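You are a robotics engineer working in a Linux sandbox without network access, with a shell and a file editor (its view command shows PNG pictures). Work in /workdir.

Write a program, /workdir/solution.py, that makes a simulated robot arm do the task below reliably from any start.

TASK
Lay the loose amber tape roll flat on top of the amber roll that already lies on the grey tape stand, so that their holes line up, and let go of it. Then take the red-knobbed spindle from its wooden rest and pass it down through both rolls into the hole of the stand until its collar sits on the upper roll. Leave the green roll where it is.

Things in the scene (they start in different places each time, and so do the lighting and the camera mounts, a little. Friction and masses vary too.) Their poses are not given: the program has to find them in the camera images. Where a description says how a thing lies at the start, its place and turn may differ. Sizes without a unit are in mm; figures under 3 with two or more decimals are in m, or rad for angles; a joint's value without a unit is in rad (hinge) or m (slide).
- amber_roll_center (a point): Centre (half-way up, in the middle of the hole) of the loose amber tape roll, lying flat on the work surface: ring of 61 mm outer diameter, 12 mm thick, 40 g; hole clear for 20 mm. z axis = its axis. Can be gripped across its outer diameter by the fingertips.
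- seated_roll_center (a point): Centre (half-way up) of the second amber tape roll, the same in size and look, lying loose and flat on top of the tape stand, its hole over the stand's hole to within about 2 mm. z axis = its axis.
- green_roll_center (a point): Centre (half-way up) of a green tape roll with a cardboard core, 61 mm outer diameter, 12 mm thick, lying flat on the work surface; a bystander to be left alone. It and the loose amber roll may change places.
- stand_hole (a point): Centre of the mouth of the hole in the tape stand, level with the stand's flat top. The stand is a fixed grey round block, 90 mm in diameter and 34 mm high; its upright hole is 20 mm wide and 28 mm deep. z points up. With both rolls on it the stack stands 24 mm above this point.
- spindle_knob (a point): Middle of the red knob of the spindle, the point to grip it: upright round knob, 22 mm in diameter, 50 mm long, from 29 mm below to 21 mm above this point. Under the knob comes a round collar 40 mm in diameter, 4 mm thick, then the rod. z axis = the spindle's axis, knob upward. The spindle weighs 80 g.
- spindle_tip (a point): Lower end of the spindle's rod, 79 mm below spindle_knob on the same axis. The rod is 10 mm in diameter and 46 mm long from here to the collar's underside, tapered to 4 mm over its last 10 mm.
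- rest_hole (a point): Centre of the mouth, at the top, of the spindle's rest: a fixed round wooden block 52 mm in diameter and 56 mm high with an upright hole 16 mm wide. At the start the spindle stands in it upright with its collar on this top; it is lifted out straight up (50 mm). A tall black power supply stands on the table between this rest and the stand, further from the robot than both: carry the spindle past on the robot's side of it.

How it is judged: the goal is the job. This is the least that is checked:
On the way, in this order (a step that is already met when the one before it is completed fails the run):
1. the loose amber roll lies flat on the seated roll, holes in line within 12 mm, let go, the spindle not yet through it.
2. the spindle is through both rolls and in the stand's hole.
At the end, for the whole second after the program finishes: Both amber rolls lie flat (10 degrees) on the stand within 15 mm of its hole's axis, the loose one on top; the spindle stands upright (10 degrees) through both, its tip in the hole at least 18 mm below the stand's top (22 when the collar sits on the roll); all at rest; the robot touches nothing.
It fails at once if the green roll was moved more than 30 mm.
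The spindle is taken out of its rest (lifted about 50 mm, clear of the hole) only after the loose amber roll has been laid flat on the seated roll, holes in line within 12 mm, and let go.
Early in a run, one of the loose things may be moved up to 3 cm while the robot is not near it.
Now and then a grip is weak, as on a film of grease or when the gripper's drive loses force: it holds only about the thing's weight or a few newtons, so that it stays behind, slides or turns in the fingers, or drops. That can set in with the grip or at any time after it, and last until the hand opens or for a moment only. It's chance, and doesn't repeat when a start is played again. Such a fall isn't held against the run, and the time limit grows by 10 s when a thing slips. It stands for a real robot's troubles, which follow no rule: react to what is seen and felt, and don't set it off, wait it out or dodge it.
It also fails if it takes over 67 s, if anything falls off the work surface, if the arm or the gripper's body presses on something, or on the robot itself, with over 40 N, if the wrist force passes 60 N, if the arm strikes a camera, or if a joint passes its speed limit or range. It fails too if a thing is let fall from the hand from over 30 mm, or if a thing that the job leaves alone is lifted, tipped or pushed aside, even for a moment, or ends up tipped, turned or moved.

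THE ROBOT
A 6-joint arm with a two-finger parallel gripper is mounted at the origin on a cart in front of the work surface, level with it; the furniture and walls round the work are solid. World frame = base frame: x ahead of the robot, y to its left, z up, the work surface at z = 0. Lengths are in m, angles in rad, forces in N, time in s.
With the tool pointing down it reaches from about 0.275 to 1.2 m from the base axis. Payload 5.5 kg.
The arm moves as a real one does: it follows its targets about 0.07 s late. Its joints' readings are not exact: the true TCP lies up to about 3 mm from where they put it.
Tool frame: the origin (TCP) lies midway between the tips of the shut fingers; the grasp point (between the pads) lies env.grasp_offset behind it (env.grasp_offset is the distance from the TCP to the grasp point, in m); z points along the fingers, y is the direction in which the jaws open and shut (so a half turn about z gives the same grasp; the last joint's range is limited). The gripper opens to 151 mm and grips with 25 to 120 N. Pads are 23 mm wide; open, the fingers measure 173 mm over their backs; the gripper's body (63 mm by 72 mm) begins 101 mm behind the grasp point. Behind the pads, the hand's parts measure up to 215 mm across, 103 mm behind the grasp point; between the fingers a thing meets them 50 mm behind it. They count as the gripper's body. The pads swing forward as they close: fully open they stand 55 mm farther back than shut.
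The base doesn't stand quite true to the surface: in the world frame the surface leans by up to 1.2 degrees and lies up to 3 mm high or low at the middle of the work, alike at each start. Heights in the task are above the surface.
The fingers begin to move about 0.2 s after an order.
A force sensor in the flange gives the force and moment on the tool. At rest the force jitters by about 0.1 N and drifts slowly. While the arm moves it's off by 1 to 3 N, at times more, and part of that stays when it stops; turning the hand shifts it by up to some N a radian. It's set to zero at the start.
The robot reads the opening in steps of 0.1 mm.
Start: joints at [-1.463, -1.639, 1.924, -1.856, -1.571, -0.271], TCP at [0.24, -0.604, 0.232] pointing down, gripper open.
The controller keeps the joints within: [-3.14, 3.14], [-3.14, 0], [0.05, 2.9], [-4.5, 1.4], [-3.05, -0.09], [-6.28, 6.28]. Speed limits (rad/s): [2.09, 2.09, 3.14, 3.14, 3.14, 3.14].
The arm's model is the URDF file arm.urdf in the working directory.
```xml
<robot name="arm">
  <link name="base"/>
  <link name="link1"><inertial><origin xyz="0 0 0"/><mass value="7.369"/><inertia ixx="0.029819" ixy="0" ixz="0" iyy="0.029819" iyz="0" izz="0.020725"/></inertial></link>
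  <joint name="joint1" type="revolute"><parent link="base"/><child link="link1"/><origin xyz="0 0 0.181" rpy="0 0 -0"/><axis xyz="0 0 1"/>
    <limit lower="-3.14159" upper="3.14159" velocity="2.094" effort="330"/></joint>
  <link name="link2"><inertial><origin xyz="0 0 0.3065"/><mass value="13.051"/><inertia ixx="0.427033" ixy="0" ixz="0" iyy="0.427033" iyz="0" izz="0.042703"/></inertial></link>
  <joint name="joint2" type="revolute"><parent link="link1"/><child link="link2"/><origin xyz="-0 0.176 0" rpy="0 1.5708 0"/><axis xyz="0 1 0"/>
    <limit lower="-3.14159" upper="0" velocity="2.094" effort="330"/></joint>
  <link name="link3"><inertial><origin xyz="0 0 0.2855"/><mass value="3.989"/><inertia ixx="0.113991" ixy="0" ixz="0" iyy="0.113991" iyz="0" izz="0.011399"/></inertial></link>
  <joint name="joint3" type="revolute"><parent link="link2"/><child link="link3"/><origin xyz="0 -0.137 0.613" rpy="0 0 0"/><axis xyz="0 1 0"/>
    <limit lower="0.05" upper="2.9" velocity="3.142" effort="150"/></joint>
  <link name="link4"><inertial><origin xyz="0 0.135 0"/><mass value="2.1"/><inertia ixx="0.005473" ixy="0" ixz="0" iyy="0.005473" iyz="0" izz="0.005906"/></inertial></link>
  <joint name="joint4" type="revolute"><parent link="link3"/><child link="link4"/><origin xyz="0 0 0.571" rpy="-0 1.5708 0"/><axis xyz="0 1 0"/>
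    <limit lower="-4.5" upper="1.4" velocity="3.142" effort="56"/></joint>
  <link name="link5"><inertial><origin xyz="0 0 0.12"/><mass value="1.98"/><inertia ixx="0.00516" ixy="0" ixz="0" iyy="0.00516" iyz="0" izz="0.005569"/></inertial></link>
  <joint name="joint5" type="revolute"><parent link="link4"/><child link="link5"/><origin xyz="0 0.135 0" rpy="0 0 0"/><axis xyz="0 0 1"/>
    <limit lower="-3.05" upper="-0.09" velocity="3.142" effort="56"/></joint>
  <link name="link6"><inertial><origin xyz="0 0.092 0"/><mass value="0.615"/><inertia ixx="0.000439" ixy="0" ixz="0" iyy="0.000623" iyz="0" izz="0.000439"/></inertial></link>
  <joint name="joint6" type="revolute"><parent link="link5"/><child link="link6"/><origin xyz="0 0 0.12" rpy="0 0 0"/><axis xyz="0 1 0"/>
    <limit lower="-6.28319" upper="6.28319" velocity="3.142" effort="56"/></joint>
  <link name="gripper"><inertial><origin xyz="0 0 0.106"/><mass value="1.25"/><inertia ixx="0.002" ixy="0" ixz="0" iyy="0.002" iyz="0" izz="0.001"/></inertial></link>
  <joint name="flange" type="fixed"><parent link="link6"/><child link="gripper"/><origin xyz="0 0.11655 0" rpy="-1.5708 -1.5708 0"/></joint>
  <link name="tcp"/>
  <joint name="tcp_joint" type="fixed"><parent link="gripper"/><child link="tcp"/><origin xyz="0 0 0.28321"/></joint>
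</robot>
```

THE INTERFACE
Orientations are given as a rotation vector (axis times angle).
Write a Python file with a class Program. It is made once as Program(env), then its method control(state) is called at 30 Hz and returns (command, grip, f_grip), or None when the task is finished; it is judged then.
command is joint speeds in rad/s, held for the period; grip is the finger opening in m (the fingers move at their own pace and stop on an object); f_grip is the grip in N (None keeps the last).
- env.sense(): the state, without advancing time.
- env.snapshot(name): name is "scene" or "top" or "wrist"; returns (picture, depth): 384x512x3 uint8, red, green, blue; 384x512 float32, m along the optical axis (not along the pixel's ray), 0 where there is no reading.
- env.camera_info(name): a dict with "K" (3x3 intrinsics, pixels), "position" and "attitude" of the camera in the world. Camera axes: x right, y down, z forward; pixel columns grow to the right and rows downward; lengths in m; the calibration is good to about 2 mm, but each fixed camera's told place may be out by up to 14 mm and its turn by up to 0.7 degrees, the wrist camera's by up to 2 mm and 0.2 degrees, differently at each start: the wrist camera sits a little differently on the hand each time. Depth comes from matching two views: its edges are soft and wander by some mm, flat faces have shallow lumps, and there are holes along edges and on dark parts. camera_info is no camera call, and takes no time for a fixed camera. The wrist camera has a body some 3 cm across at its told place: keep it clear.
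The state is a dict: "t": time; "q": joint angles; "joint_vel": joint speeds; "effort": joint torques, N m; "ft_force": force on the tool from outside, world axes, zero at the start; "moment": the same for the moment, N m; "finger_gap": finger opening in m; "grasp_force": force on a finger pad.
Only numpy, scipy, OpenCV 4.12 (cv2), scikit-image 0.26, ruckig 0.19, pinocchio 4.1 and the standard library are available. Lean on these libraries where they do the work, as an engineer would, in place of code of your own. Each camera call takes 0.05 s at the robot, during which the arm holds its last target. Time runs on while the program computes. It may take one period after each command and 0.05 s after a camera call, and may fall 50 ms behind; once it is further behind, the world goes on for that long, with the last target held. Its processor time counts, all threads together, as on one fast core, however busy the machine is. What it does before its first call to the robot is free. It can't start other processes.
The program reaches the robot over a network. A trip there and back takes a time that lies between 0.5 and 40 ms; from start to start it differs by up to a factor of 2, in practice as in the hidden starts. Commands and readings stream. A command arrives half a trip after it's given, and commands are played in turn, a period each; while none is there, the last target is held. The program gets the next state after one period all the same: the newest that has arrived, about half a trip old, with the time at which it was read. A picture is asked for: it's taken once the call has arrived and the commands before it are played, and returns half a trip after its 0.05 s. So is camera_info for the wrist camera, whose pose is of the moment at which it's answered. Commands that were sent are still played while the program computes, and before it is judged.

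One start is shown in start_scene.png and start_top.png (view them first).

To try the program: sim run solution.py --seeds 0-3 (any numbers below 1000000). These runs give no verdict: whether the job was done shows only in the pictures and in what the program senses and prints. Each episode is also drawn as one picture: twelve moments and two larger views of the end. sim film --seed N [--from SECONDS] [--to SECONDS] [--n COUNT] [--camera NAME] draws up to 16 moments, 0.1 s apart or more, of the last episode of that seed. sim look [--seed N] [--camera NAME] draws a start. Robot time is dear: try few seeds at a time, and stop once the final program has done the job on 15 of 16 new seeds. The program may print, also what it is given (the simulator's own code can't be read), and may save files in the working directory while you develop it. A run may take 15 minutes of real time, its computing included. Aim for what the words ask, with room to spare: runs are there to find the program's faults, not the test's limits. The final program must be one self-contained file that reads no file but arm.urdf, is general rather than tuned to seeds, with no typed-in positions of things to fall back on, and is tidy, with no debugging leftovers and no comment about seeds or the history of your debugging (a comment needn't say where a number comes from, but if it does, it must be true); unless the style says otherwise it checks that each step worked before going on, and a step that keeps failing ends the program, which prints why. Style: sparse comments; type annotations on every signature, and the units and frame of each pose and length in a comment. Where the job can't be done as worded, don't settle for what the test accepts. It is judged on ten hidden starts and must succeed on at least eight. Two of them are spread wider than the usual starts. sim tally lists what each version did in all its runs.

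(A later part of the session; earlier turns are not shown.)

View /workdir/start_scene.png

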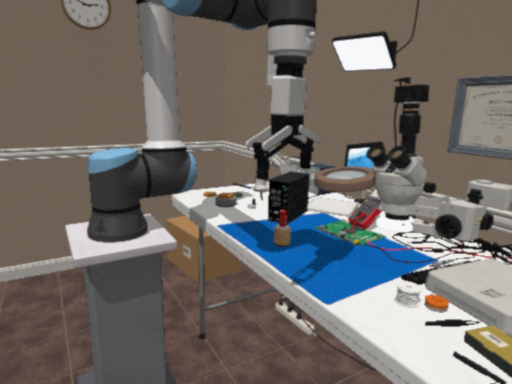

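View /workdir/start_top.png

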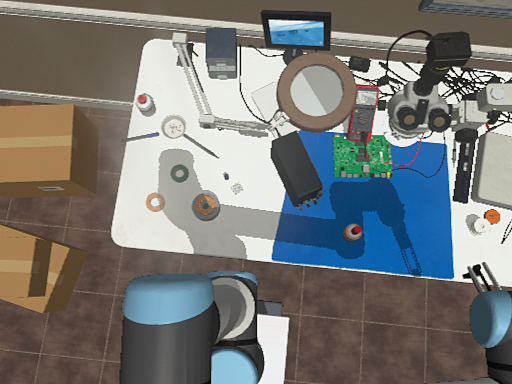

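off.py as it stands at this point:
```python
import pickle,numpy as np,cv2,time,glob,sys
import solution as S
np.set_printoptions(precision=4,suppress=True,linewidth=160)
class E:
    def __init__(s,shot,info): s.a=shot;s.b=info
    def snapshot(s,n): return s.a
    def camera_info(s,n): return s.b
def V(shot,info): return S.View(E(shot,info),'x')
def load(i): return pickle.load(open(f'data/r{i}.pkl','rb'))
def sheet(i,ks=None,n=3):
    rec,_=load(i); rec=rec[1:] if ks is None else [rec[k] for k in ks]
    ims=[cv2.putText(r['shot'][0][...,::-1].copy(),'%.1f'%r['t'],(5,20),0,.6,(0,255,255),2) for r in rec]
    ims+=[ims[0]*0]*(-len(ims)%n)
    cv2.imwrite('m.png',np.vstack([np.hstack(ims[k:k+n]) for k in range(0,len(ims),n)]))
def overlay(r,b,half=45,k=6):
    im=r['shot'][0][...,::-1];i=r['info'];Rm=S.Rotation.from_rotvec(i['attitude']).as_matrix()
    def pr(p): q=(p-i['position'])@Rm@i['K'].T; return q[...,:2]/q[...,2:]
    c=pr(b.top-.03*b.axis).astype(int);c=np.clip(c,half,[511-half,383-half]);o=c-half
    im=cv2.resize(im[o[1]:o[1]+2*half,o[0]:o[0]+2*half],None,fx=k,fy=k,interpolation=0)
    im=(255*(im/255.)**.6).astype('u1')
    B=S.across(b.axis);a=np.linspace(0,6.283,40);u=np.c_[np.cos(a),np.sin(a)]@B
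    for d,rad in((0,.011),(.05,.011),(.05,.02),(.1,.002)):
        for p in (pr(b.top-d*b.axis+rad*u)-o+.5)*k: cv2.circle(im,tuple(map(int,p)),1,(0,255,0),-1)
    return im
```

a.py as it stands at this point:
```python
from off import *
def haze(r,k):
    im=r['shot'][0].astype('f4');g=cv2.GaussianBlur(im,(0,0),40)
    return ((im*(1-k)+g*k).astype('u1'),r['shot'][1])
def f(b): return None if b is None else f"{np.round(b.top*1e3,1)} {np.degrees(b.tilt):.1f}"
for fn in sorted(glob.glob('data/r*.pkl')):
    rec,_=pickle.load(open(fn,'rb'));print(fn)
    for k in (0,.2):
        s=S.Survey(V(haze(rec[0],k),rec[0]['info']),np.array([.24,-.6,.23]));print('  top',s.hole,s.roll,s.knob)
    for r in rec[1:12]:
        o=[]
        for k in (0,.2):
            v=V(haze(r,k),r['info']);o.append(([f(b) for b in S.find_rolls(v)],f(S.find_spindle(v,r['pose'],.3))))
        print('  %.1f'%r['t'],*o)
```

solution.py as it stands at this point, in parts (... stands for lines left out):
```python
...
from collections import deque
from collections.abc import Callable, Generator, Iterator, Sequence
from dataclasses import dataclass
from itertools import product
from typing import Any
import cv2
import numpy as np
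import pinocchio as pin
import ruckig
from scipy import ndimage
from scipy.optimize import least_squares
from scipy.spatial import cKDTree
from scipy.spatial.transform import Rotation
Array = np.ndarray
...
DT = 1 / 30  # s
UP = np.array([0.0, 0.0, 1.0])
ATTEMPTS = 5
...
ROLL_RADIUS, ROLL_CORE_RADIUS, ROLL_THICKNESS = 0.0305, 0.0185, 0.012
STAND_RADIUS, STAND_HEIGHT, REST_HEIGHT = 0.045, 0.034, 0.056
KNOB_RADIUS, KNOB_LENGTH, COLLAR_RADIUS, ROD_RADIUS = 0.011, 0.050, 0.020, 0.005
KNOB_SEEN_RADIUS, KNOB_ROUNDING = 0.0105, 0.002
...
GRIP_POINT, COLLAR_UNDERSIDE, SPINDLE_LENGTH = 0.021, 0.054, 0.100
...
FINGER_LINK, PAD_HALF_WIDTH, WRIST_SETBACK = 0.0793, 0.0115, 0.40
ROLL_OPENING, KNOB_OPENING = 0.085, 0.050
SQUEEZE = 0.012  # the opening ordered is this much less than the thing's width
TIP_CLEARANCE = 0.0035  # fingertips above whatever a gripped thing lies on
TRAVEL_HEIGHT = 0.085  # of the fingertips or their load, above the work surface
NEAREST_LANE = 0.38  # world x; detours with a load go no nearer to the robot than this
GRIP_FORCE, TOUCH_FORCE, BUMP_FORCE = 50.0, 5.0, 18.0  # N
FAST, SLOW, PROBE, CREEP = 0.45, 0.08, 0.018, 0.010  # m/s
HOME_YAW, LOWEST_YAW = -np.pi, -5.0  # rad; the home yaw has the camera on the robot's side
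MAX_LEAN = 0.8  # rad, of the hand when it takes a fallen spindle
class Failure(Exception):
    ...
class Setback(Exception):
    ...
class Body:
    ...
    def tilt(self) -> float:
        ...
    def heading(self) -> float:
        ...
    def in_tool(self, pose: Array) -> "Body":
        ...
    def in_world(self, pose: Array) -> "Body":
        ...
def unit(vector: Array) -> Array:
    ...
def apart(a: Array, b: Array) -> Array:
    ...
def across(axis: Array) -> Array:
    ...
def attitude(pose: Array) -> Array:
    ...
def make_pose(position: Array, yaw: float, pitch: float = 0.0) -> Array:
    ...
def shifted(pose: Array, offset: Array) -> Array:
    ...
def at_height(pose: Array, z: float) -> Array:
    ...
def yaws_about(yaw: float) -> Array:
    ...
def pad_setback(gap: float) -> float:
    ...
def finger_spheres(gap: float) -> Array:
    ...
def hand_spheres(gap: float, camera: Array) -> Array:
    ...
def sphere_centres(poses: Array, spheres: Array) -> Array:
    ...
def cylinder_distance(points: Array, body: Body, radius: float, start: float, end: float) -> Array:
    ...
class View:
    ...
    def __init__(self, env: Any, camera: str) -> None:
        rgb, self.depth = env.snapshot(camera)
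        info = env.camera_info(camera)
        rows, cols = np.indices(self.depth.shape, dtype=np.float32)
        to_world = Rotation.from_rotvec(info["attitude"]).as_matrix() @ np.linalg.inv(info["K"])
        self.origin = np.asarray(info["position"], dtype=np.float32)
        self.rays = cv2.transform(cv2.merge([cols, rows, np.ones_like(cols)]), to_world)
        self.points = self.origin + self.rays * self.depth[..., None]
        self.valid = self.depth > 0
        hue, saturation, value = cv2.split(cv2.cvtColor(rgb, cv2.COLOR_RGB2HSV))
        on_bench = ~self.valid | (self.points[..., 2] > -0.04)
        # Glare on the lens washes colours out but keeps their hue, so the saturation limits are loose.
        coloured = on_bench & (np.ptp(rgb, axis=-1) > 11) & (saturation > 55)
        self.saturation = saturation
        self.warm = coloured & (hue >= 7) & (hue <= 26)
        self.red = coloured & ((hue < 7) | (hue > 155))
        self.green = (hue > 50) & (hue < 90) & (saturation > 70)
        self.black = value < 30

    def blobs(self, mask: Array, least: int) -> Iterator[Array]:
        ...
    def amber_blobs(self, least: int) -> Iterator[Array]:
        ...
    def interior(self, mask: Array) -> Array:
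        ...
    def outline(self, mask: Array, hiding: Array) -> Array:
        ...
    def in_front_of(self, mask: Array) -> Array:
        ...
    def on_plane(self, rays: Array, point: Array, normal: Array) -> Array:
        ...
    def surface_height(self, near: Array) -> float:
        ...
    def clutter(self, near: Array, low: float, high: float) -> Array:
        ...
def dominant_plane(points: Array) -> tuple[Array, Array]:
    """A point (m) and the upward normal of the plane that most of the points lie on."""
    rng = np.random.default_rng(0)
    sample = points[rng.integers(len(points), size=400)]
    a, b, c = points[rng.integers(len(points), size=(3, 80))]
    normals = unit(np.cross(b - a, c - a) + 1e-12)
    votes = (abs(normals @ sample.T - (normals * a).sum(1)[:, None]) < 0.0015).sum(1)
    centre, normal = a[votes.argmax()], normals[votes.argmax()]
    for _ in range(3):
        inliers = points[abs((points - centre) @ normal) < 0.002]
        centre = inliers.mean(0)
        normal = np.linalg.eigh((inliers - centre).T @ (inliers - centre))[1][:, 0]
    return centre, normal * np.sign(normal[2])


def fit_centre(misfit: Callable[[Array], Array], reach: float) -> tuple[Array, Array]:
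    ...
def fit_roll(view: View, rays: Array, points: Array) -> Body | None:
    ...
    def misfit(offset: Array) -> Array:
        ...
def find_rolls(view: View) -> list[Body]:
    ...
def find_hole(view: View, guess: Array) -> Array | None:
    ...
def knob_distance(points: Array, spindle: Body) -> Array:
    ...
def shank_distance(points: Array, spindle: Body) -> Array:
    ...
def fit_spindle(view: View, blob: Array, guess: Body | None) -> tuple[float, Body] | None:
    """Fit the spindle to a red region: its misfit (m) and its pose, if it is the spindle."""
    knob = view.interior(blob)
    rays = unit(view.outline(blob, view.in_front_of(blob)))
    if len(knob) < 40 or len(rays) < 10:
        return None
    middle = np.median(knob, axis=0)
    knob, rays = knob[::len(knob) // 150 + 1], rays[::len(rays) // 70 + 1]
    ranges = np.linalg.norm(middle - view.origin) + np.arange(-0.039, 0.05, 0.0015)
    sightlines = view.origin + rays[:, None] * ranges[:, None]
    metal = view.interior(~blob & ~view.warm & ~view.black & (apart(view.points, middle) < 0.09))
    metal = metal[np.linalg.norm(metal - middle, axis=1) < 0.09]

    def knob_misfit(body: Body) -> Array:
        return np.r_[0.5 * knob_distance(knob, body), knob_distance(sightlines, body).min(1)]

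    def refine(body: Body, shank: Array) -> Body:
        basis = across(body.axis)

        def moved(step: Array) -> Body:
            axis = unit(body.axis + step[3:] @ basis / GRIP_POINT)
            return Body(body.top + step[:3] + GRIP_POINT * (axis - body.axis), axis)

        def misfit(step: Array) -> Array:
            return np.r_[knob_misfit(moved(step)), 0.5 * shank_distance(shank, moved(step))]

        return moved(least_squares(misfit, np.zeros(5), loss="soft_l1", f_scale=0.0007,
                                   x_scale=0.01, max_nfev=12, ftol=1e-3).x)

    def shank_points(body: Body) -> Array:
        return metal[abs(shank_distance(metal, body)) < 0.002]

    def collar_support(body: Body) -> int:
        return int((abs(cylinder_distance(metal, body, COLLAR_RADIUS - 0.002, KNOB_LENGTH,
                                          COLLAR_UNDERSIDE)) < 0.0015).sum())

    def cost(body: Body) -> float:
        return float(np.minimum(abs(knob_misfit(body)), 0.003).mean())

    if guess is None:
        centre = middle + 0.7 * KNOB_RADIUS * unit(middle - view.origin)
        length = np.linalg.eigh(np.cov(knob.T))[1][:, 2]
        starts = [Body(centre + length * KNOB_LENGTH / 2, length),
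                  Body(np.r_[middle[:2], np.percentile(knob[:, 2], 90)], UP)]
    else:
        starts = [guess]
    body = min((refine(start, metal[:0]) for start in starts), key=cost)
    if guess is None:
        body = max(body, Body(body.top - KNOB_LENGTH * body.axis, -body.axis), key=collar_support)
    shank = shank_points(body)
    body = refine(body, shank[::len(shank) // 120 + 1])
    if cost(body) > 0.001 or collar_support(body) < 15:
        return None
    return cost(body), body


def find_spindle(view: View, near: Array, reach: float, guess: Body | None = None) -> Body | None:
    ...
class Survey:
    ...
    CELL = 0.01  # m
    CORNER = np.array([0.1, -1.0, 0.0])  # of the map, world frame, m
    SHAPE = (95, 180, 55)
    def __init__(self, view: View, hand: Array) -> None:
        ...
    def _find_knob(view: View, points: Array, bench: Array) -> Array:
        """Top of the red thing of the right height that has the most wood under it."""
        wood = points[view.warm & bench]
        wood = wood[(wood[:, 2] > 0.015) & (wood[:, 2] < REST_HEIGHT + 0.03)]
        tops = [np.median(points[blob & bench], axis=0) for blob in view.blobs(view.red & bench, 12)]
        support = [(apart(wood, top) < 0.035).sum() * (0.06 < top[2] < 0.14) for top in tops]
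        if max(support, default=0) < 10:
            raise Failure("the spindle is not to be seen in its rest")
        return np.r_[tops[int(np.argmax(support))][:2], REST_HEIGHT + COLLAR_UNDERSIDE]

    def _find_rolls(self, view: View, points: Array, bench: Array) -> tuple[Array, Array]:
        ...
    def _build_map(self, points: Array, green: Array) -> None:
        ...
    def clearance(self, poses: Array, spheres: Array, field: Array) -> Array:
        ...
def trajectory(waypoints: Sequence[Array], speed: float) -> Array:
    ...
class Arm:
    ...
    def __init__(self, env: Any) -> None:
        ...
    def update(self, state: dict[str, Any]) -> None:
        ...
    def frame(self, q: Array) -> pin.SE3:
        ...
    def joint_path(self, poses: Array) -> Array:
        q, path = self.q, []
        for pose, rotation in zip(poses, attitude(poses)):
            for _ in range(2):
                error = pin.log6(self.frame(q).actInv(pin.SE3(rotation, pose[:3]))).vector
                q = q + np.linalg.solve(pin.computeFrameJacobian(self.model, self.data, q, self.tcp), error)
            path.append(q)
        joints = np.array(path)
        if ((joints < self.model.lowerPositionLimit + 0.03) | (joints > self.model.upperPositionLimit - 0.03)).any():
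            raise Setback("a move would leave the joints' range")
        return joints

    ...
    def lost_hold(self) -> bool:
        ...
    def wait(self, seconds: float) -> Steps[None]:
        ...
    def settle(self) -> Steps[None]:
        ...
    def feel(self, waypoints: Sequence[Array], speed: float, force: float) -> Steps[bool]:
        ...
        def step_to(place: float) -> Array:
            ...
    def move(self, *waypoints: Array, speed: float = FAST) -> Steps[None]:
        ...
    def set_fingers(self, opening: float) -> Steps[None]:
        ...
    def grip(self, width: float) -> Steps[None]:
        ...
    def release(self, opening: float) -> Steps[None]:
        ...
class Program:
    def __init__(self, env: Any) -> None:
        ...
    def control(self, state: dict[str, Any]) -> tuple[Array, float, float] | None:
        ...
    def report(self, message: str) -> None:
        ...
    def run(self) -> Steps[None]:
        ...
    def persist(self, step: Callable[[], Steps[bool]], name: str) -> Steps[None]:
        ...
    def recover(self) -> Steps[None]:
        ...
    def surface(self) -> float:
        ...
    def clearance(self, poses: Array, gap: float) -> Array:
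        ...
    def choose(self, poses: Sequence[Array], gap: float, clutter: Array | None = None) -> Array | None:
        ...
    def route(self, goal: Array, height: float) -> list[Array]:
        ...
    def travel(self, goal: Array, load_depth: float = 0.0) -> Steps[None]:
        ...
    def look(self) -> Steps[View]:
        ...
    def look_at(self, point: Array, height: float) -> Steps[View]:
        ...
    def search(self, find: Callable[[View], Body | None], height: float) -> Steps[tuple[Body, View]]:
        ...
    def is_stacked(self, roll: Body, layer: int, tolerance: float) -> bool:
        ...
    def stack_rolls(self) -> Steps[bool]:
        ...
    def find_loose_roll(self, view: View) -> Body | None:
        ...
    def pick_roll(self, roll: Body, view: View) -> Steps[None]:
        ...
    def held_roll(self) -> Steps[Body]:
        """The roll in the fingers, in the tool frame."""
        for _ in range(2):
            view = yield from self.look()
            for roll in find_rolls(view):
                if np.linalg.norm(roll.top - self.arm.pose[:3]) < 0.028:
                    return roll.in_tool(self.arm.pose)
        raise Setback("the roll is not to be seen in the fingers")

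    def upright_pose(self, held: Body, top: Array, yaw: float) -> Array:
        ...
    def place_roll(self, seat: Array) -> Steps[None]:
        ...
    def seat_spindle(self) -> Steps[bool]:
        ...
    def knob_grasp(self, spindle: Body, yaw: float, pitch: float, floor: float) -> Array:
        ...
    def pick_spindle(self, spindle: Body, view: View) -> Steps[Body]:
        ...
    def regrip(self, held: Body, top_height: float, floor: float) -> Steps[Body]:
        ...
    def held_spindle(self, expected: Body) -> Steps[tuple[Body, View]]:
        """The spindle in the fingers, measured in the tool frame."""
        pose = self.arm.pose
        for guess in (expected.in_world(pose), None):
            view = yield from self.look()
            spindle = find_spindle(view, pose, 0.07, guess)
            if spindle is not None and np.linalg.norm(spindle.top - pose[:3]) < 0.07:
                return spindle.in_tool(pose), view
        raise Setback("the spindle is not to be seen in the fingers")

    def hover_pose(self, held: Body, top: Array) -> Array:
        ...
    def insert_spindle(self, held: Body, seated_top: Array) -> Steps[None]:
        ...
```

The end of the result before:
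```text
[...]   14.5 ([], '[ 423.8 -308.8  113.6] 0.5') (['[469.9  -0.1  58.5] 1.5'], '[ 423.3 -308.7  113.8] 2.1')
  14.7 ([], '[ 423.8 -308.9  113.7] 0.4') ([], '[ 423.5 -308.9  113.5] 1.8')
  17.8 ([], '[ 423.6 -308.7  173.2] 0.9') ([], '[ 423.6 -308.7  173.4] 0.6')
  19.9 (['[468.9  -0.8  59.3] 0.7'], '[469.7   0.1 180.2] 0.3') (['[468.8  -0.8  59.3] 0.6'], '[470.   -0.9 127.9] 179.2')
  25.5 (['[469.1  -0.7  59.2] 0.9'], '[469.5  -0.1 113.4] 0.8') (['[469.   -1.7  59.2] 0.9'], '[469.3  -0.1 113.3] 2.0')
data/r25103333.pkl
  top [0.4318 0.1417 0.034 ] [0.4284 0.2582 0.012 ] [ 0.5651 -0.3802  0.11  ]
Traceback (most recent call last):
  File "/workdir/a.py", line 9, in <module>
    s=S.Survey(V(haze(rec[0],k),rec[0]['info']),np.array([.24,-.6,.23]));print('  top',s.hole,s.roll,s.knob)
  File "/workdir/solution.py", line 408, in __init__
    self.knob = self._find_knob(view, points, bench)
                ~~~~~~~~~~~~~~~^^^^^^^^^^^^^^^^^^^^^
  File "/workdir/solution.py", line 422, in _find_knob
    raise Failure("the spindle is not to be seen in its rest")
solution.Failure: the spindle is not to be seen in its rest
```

```bash
cd /workdir; python - <<'E'
s=open('solution.py').read()
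def rep(a,b,n=1):
    global s
    assert s.count(a)==n,(a,s.count(a)); s=s.replace(a,b)
rep("        self.green =","        self.wood = (hue >= 5) & (hue <= 30) & (saturation > 25)\n        self.green =")
rep("view.warm & bench]","view.wood & bench]")
rep("default=0) < 10","default=0) < 6")
a=s.index("    if guess is None:\n        centre");b=s.index("    shank = shank_points(body)")
s=s[:a]+'''    centre = middle + 0.7 * KNOB_RADIUS * unit(middle - view.origin)
    length = np.linalg.eigh(np.cov(knob.T))[1][:, 2]
    starts = [Body(centre + length * KNOB_LENGTH / 2, length),
              guess or Body(np.r_[middle[:2], np.percentile(knob[:, 2], 90)], UP)]
    body = min((refine(start, metal[:0]) for start in starts), key=cost)
    body = max(body, Body(body.top - KNOB_LENGTH * body.axis, -body.axis),
               key=collar_support if guess is None else lambda end: end.axis @ guess.axis)
'''+s[b:]
rep('''        for guess in (expected.in_world(pose), None):
            view = yield from self.look()
            spindle = find_spindle(view, pose, 0.07, guess)''','''        for _ in range(3):
            view = yield from self.look()
            spindle = find_spindle(view, pose, 0.07, expected.in_world(pose))''')
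rep("        for _ in range(2):\n            view = yield","        for _ in range(3):\n            view = yield")
open('solution.py','w').write(s)
E
cat > a.py <<'E'
from off import *
def haze(r,k):
    im=r['shot'][0].astype('f4');g=cv2.GaussianBlur(im,(0,0),40)
    return ((im*(1-k)+g*k).astype('u1'),r['shot'][1])
def f(b): return None if b is None else f"{np.round(b.top*1e3,1)} {np.degrees(b.tilt):.1f}"
for fn in sorted(glob.glob('data/r*.pkl'))[2:]:
    rec,log=pickle.load(open(fn,'rb'));print(fn)
    for k in (0,.2):
        v=V(haze(rec[0],k),rec[0]['info']);s=S.Survey(v,np.array([.24,-.6,.23]))
        w=v.points[v.wood&v.valid];w=w[(w[:,2]>.02)&(w[:,2]<.09)]
        tops=[np.median(v.points[b&v.valid],0) for b in v.blobs(v.red,12)]
        print('  top',s.hole,s.roll,s.knob,[(int((S.apart(w,t)<.035).sum()),round(float(t[2]),3)) for t in tops if .06<t[2]<.14])
    for r in rec[1:12]:
        o=[];gap=min(log,key=lambda l:abs(l[0]['t']-r['t']))[0]['finger_gap']
        g=S.Body(r['pose'][:3]+[0,0,.044],S.UP) if gap<.03 else None
        for k in (0,.2):
            v=V(haze(r,k),r['info']);o.append((*[f(b) for b in S.find_rolls(v)][:2],f(S.find_spindle(v,r['pose'],.3,g))))
        print('  %.1f'%r['t'],*o)
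E
python a.py | sed "s/, None//g;s/'//g"
```

```text
data/r25103333.pkl
  top [0.4318 0.1417 0.034 ] [0.4284 0.2582 0.012 ] [ 0.5651 -0.3802  0.11  ] [(6, 0.07), (1, 0.09), (87, 0.116)]
  top [0.4319 0.1416 0.034 ] [0.4286 0.2591 0.012 ] [ 0.5676 -0.3825  0.11  ] [(0, 0.076), (0, 0.091), (31, 0.12)]
  3.1 ([433.2 147.4  49.4] 0.8, [453.6 261.4  13.9] 0.8) ([433.2 147.4  49.4] 0.8, [453.8 262.7  13.9] 0.8)
  4.3 ([433.5 147.   50.1] 0.8, [454.  262.4  14.6] 0.6) ([433.6 147.1  50.1] 0.8, [453.8 262.3  14.6] 0.6)
  9.9 ([433.1 147.3  49.3] 0.7, [453.8 263.3  13.8] 0.7) ([433.1 147.3  49.3] 0.7, [453.8 263.4  13.8] 0.7)
  11.1 ([433.5 147.1  50.1] 0.9, [454.1 262.9  14.6] 0.9) ([433.5 147.1  50.1] 0.9, [454.  262.8  14.6] 0.9)
  16.7 ([433.1 147.3  49.3] 0.9, [454.1 263.8  13.8] 0.8) ([433.1 147.4  49.3] 0.9, [454.  263.8  13.9] 0.8)
  17.9 ([433.5 147.1  50.1] 0.9, [454.4 263.6  14.6] 0.8) ([433.5 147.1  50.1] 0.9, [454.3 263.6  14.6] 0.8)
  23.5 ([433.1 147.3  49.3] 0.8, [454.3 264.6  13.8] 0.7) ([433.2 147.3  49.3] 0.8, [454.3 264.7  13.8] 0.7)
  24.7 ([433.6 147.   50.1] 1.0, [454.5 264.1  14.6] 1.0) ([433.6 147.1  50.1] 1.0, [454.5 264.   14.6] 1.0)
  30.3 ([433.1 147.3  49.3] 0.6, [454.4 265.   13.7] 0.8) ([433.2 147.3  49.3] 0.6, [454.4 265.   13.8] 0.8)
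  31.5 ([433.6 147.1  50.1] 0.8, [455.  264.8  14.6] 0.8) ([433.6 147.1  50.1] 0.8, [454.9 264.7  14.6] 0.8)
  37.1 ([433.1 147.3  49.3] 0.7, [454.8 265.5  13.8] 0.9) ([433.1 147.3  49.3] 0.7, [454.8 265.5  13.8] 0.9)
data/r25103406.pkl
  top [ 0.4551 -0.013   0.034 ] [0.5229 0.2179 0.012 ] [ 0.5319 -0.4237  0.11  ] [(17, 0.066), (3, 0.087), (134, 0.112)]
  top [ 0.4551 -0.013   0.034 ] [0.5229 0.2179 0.012 ] [ 0.5313 -0.4242  0.11  ] [(10, 0.067), (3, 0.087), (102, 0.114)]
  2.8 ([454.6  -1.4  49.6] 0.6, [542.9 223.4  12.2] 0.7) ([454.6  -1.4  49.6] 0.6, [543.  223.4  12.2] 0.7)
  4.3 ([543.1 222.7  13.7] 0.7, [795.7 351.5 100.2] 66.5) ([543.1 222.7  13.7] 0.7, [790.6 428.7  95.8] 71.7)
  8.3 ([454.1  -0.8 102. ] 0.8, [455.2  -2.3  49.6] 1.1) ([454.2  -0.2 102. ] 0.8, [454.9  -2.   49.6] 1.1)
  11.2 ([455.6   0.2  62. ] 0.8) ([455.6   0.2  62. ] 0.8)
  13.8 ([ 532.7 -416.3  116.8] 0.4,) ([ 532.5 -416.   117.2] 0.6,)
  14.1 ([ 532.7 -416.   116.7] 0.7,) ([ 532.5 -416.   117.1] 0.4,)
  17.2 ([ 532.5 -415.4  176.5] 0.7,) ([ 532.7 -415.5  176.6] 0.1,)
  19.6 ([454.6  -0.4  61.9] 0.9, [455.    0.4 182.7] 0.6) ([454.6  -0.4  61.9] 0.9, [454.9   0.3 182.6] 0.6)
  25.3 ([454.8   0.   61.9] 0.6, [455.    1.  115.9] 1.4) ([454.6   0.2  61.9] 0.6, [455.1   0.2 116.1] 0.7)
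data/r25103414.pkl
  top [0.4265 0.1602 0.034 ] [0.3744 0.3024 0.012 ] [ 0.4204 -0.2925  0.11  ] [(16, 0.079), (105, 0.098)]
  top [0.4264 0.1602 0.034 ] [0.3744 0.3023 0.012 ] [ 0.4204 -0.2919  0.11  ] [(12, 0.079), (75, 0.099)]
  3.1 ([423.5 162.5  47. ] 0.5, [369.4 305.3  11.9] 0.4) ([423.5 162.5  47. ] 0.5, [369.5 305.6  11.9] 0.4)
  4.4 ([423.2 161.9  47.2] 0.9, [369.1 304.9  12.3] 0.5) ([422.9 160.9  47.3] 0.9, [369.  304.9  12.3] 0.5)
  8.2 ([423.5 162.6  99.2] 0.6, [424.  162.   46.8] 0.4) ([423.5 162.7  99.2] 0.6, [424.  162.   46.8] 0.4)
  11.2 ([424.  163.   59.2] 0.6) ([423.9 163.   59.2] 0.6)
  13.7 ([ 423.6 -292.4  114.4] 0.7,) ([ 423.5 -292.3  114.1] 1.8,)
  13.9 ([ 423.6 -292.3  114.2] 1.1,) ([ 423.5 -292.2  114.2] 1.9,)
  17.0 ([ 423.7 -291.5  174.1] 0.4,) ([ 423.5 -291.8  174.1] 0.7,)
  18.9 ([423.2 162.5  59.2] 0.8, [423.8 162.5 180.1] 1.1) ([423.2 162.5  59.2] 0.8, [423.9 162.3 180.1] 0.9)
  24.5 ([423.5 162.9  59.2] 0.3, [423.9 162.4 113.1] 1.0) ([423.6 163.   59.2] 0.3, [423.9 162.6 113.4] 1.3)
data/r25197319.pkl
  top [0.5157 0.1232 0.034 ] [0.3919 0.3796 0.012 ] [ 0.4278 -0.2457  0.11  ] [(18, 0.06), (12, 0.088), (110, 0.104)]
  top [0.5157 0.1232 0.034 ] [0.3919 0.3798 0.012 ] [ 0.4286 -0.2468  0.11  ] [(8, 0.062), (14, 0.088), (95, 0.108)]
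  3.1 ([499.4 120.2  49. ] 0.6) ([499.3 120.2  49. ] 0.6)
  4.6 ([392.  384.1  13.7] 0.8) ([392.1 384.1  13.7] 0.8)
  4.8 ([391.9 384.   13.6] 0.8) ([391.9 383.9  13.6] 0.8)
  9.2 ([500.  121.7 101.1] 0.8, [499.5 119.4  48.6] 0.7) ([500.  121.4 101.1] 0.8, [499.4 119.3  48.6] 0.8)
  12.2 ([499.9 121.8  61.2] 0.8) ([499.8 121.8  61.2] 0.8)
  14.7 ([ 416.3 -251.3  116.1] 1.0,) ([ 415.9 -251.2  116.4] 13.8,)
  14.9 ([ 416.3 -251.4  116.1] 1.2,) ([ 415.8 -251.2  116.2] 13.9,)
  18.7 ([ 402.7 -246.7  173.1] 2.3,) ([ 402.6 -246.6  173. ] 2.7,)
  21.1 ([499.3 121.5  60.9] 0.4, [500.2 120.5 182.2] 0.8) ([499.2 121.5  60.9] 0.5, [500.1 120.6 181.9] 0.3)
  27.0 ([499.3 120.6  61.2] 0.5, [498.4 120.6 115.6] 1.4) ([499.4 120.5  61.2] 0.5, [498.6 120.7 115.7] 1.5)
  30.8 ([498.4 121.3  60.7] 0.6, [485.6 124.4 168.9] 1.2) ([498.3 121.4  60.7] 0.7, [485.5 124.4 168.6] 1.6)
data/r25197360.pkl
  top [0.456  0.1416 0.034 ] [0.4836 0.272  0.012 ] [ 0.4556 -0.4223  0.11  ] [(28, 0.061), (49, 0.091), (131, 0.11)]
  top [0.4559 0.1419 0.034 ] [0.4836 0.272  0.012 ] [ 0.4556 -0.4223  0.11  ] [(7, 0.063), (28, 0.091), (85, 0.111)]
  3.1 ([454.9 149.7  48.7] 0.5, [497.2 284.2  13.3] 0.6) ([454.9 149.8  48.7] 0.5, [497.1 284.1  13.3] 0.6)
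  4.4 ([455.1 149.6  49. ] 0.7, [497.5 284.2  13.7] 0.8) ([455.1 149.5  49. ] 0.6, [497.5 284.3  13.7] 0.8)
  8.6 ([453.8 149.  100.9] 0.5, [455.3 148.8  48.5] 0.4) ([453.9 149.2 100.9] 0.5, [455.2 149.2  48.5] 0.4)
  11.5 ([455.2 150.4  61.1] 0.6) ([455.2 150.4  61.1] 0.6)
  14.3 ([ 461.  -417.8  117.1] 0.4,) ([ 460.8 -417.8  117.1] 1.1,)
  14.5 ([ 460.9 -417.8  117. ] 0.4,) ([ 460.7 -417.8  117.4] 0.5,)
  18.0 ([ 461. -418.  177.] 0.1,) ([ 460.9 -418.3  177. ] 0.3,)
  20.6 ([454.4 150.1  61. ] 0.6, [454.3 150.3 181.7] 0.6) ([454.3 150.1  61. ] 0.6, [454.3 150.4 182. ] 0.7)
  26.2 ([454.6 149.4  61.1] 0.6, [454.9 150.7 115.1] 1.2) ([454.5 149.3  61.1] 0.6, [454.7 150.4 114.8] 1.6)
data/r25197376.pkl
  top [0.4949 0.1515 0.034 ] [0.5647 0.2659 0.012 ] [ 0.4962 -0.3157  0.11  ] [(20, 0.061), (5, 0.092), (109, 0.104)]
  top [0.4949 0.1515 0.034 ] [0.5646 0.2668 0.012 ] [ 0.4963 -0.3148  0.11  ] [(12, 0.062), (7, 0.092), (85, 0.106)]
  3.2 ([491.6 151.6  48.8] 0.5, [547.5 258.8  13.5] 0.6) ([491.6 151.6  48.8] 0.5, [547.6 259.   13.5] 0.6)
  4.3 ([492.2 151.5  49.1] 0.7, [548.  258.9  13.9] 0.7) ([492.3 151.5  49.1] 0.7, [548.1 258.9  13.9] 0.7, [796.4 353.1 103. ] 63.3)
  8.5 ([490.  151.3 100.8] 0.8, [491.9 150.7  48.6] 0.4) ([490.  151.4 100.8] 0.8)
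  11.5 ([491.2 152.7  61.1] 0.7) ([491.2 152.7  61.1] 0.6)
  14.3 ([ 494.2 -319.   116.1] 0.4,) ([ 493.8 -318.8  116.2] 1.6,)
  14.5 ([ 494.1 -318.9  116.4] 0.6,) ([ 494.  -318.7  116.5] 1.1,)
  18.0 ([ 493.8 -319.3  176. ] 0.4,) ([ 493.7 -319.2  175.9] 0.6,)
  20.5 ([490.4 152.3  61.1] 0.6, [490.1 152.3 179. ] 0.4) ([490.4 152.3  61.1] 0.6, [489.9 152.3 178.8] 0.9)
  26.0 ([490.4 152.8  61.1] 0.4, [490.5 152.5 114.8] 0.6) ([490.2 153.   61.1] 0.4, [490.4 152.9 115.3] 1.4)
data/r25197417.pkl
  top [0.4318 0.1417 0.034 ] [0.4284 0.2582 0.012 ] [ 0.5651 -0.3802  0.11  ] [(6, 0.07), (1, 0.09), (87, 0.116)]
  top [0.4319 0.1416 0.034 ] [0.4286 0.2591 0.012 ] [ 0.5676 -0.3825  0.11  ] [(0, 0.076), (0, 0.091), (31, 0.12)]
  3.1 ([433.2 147.4  49.4] 0.7, [453.7 262.7  13.9] 0.5) ([433.2 147.3  49.4] 0.7, [453.7 262.6  13.9] 0.5)
  4.3 ([433.6 147.   50. ] 0.9, [453.9 262.5  14.6] 0.8) ([433.6 147.1  50. ] 0.9, [453.9 262.4  14.6] 0.7)
  9.0 ([431.3 148.6 101.6] 0.5) ([431.4 148.3 101.6] 0.5, [433.8 146.9  49.2] 0.7)
  11.9 ([432.4 148.4  61.7] 0.6) ([432.5 148.5  61.7] 0.6)
  14.8 ([ 569.7 -380.2  117.3] 0.7,) ([ 569.6 -380.1  117.4] 1.4,)
  15.1 ([ 569.6 -380.3  117. ] 0.7,) ([ 569.5 -380.2  117. ] 1.5,)
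  18.6 ([ 569.5 -379.1  176.8] 1.0,) ([ 569.6 -379.3  177. ] 0.9,)
  21.2 ([431.6 147.8  61.8] 0.6, [431.2 149.2 182.3] 0.9) ([431.6 147.9  61.8] 0.6, [431.2 149.  182.3] 0.7)
  26.8 ([431.6 148.5  61.7] 0.8, [431.1 149.  115.6] 1.6) ([431.6 148.6  61.7] 0.8, [431.2 149.  116. ] 1.6)
data/r25230027.pkl
  top [0.4762 0.0502 0.034 ] [0.5002 0.1865 0.012 ] [ 0.3679 -0.3599  0.11  ] [(13, 0.085), (106, 0.098)]
  top [0.4763 0.0507 0.034 ] [0.5004 0.1865 0.012 ] [ 0.3679 -0.3599  0.11  ] [(0, 0.12), (23, 0.086), (94, 0.098)]
  2.9 ([476.7  44.8  48.6] 0.7, [499.7 180.6  12.9] 0.7) ([476.6  44.8  48.6] 0.7, [499.7 180.6  12.9] 0.6)
  4.1 ([477.   44.8  49.2] 0.9, [506.8 161.1  13.7] 1.0) ([477.   44.8  49.2] 0.8, [506.7 161.   13.7] 1.0)
  4.3 ([476.9  44.8  49.1] 0.9, [506.6 161.1  13.6] 0.9) ([476.9  44.7  49.1] 0.9, [506.6 161.   13.6] 0.9)
  9.0 ([476.9  43.6 100.6] 0.6, [476.8  44.2  48.3] 0.7) ([476.9  43.4 100.6] 0.6, [476.8  44.   48.3] 0.7)
  12.0 ([476.8  45.   60.9] 0.7) ([476.8  45.   60.9] 0.7)
  14.5 ([ 371.5 -369.3  116.6] 0.5,) ([ 371.4 -369.2  116.7] 1.2,)
  14.7 ([ 371.6 -369.4  116.1] 0.4,) ([ 371.3 -369.4  116.1] 1.4,)
  18.2 ([ 371.4 -370.4  175.7] 0.7,) ([ 371.3 -370.4  175.7] 1.2,)
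  20.1 ([476.1  44.6  60.8] 0.8, [477.1  45.2 181.8] 0.5) ([476.2  44.6  60.8] 0.8, [477.1  44.9 181.7] 0.2)
  25.7 ([476.3  44.3  61. ] 0.7, [476.9  45.3 115.1] 0.3) ([476.3  44.3  61. ] 0.7, [476.8  45.2 114.8] 0.7)
data/r25230371.pkl
  top [0.4032 0.1095 0.034 ] [0.4151 0.2465 0.012 ] [ 0.3795 -0.2133  0.11  ] [(2, 0.079), (115, 0.102)]
  top [0.4032 0.1095 0.034 ] [0.4151 0.2465 0.012 ] [ 0.3795 -0.2132  0.11  ] [(0, 0.127), (8, 0.079), (101, 0.102)]
  3.0 ([420.  111.7  48.4] 0.6, [423.2 274.2  13.3] 0.3) ([419.9 111.7  48.4] 0.6, [423.3 274.3  13.3] 0.3)
  4.3 ([420.3 111.6  48.6] 0.6, [423.6 274.3  13.5] 0.5) ([420.3 111.6  48.6] 0.6, [423.7 274.3  13.5] 0.5)
  8.5 ([418.1 113.3 100.4] 0.4, [420.5 111.3  48.2] 0.5) ([418.1 113.5 100.4] 0.4, [420.4 111.7  48.2] 0.5)
  11.4 ([419.2 113.7  60.8] 0.4) ([419.2 113.7  60.8] 0.4)
  13.2 ([ 397.4 -211.8  114.9] 0.5,) ([ 397.2 -211.8  114.6] 1.9,)
  13.4 ([ 397.5 -212.   114.5] 0.4,) ([ 397.3 -211.8  115. ] 1.5,)
  16.9 ([ 397.6 -210.8  174.3] 0.2,) ([ 397.5 -210.8  174. ] 0.6,)
  18.5 ([418.3 113.3  60.8] 0.5, [417.8 114.1 181.7] 0.3) ([418.3 113.3  60.8] 0.5, [417.8 114.  181.8] 0.1)
  24.1 ([418.9 112.8  60.8] 0.5, [417.8 114.8 114.5] 1.2) ([419.  112.7  60.8] 0.5, [417.8 114.5 115. ] 0.8)
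```

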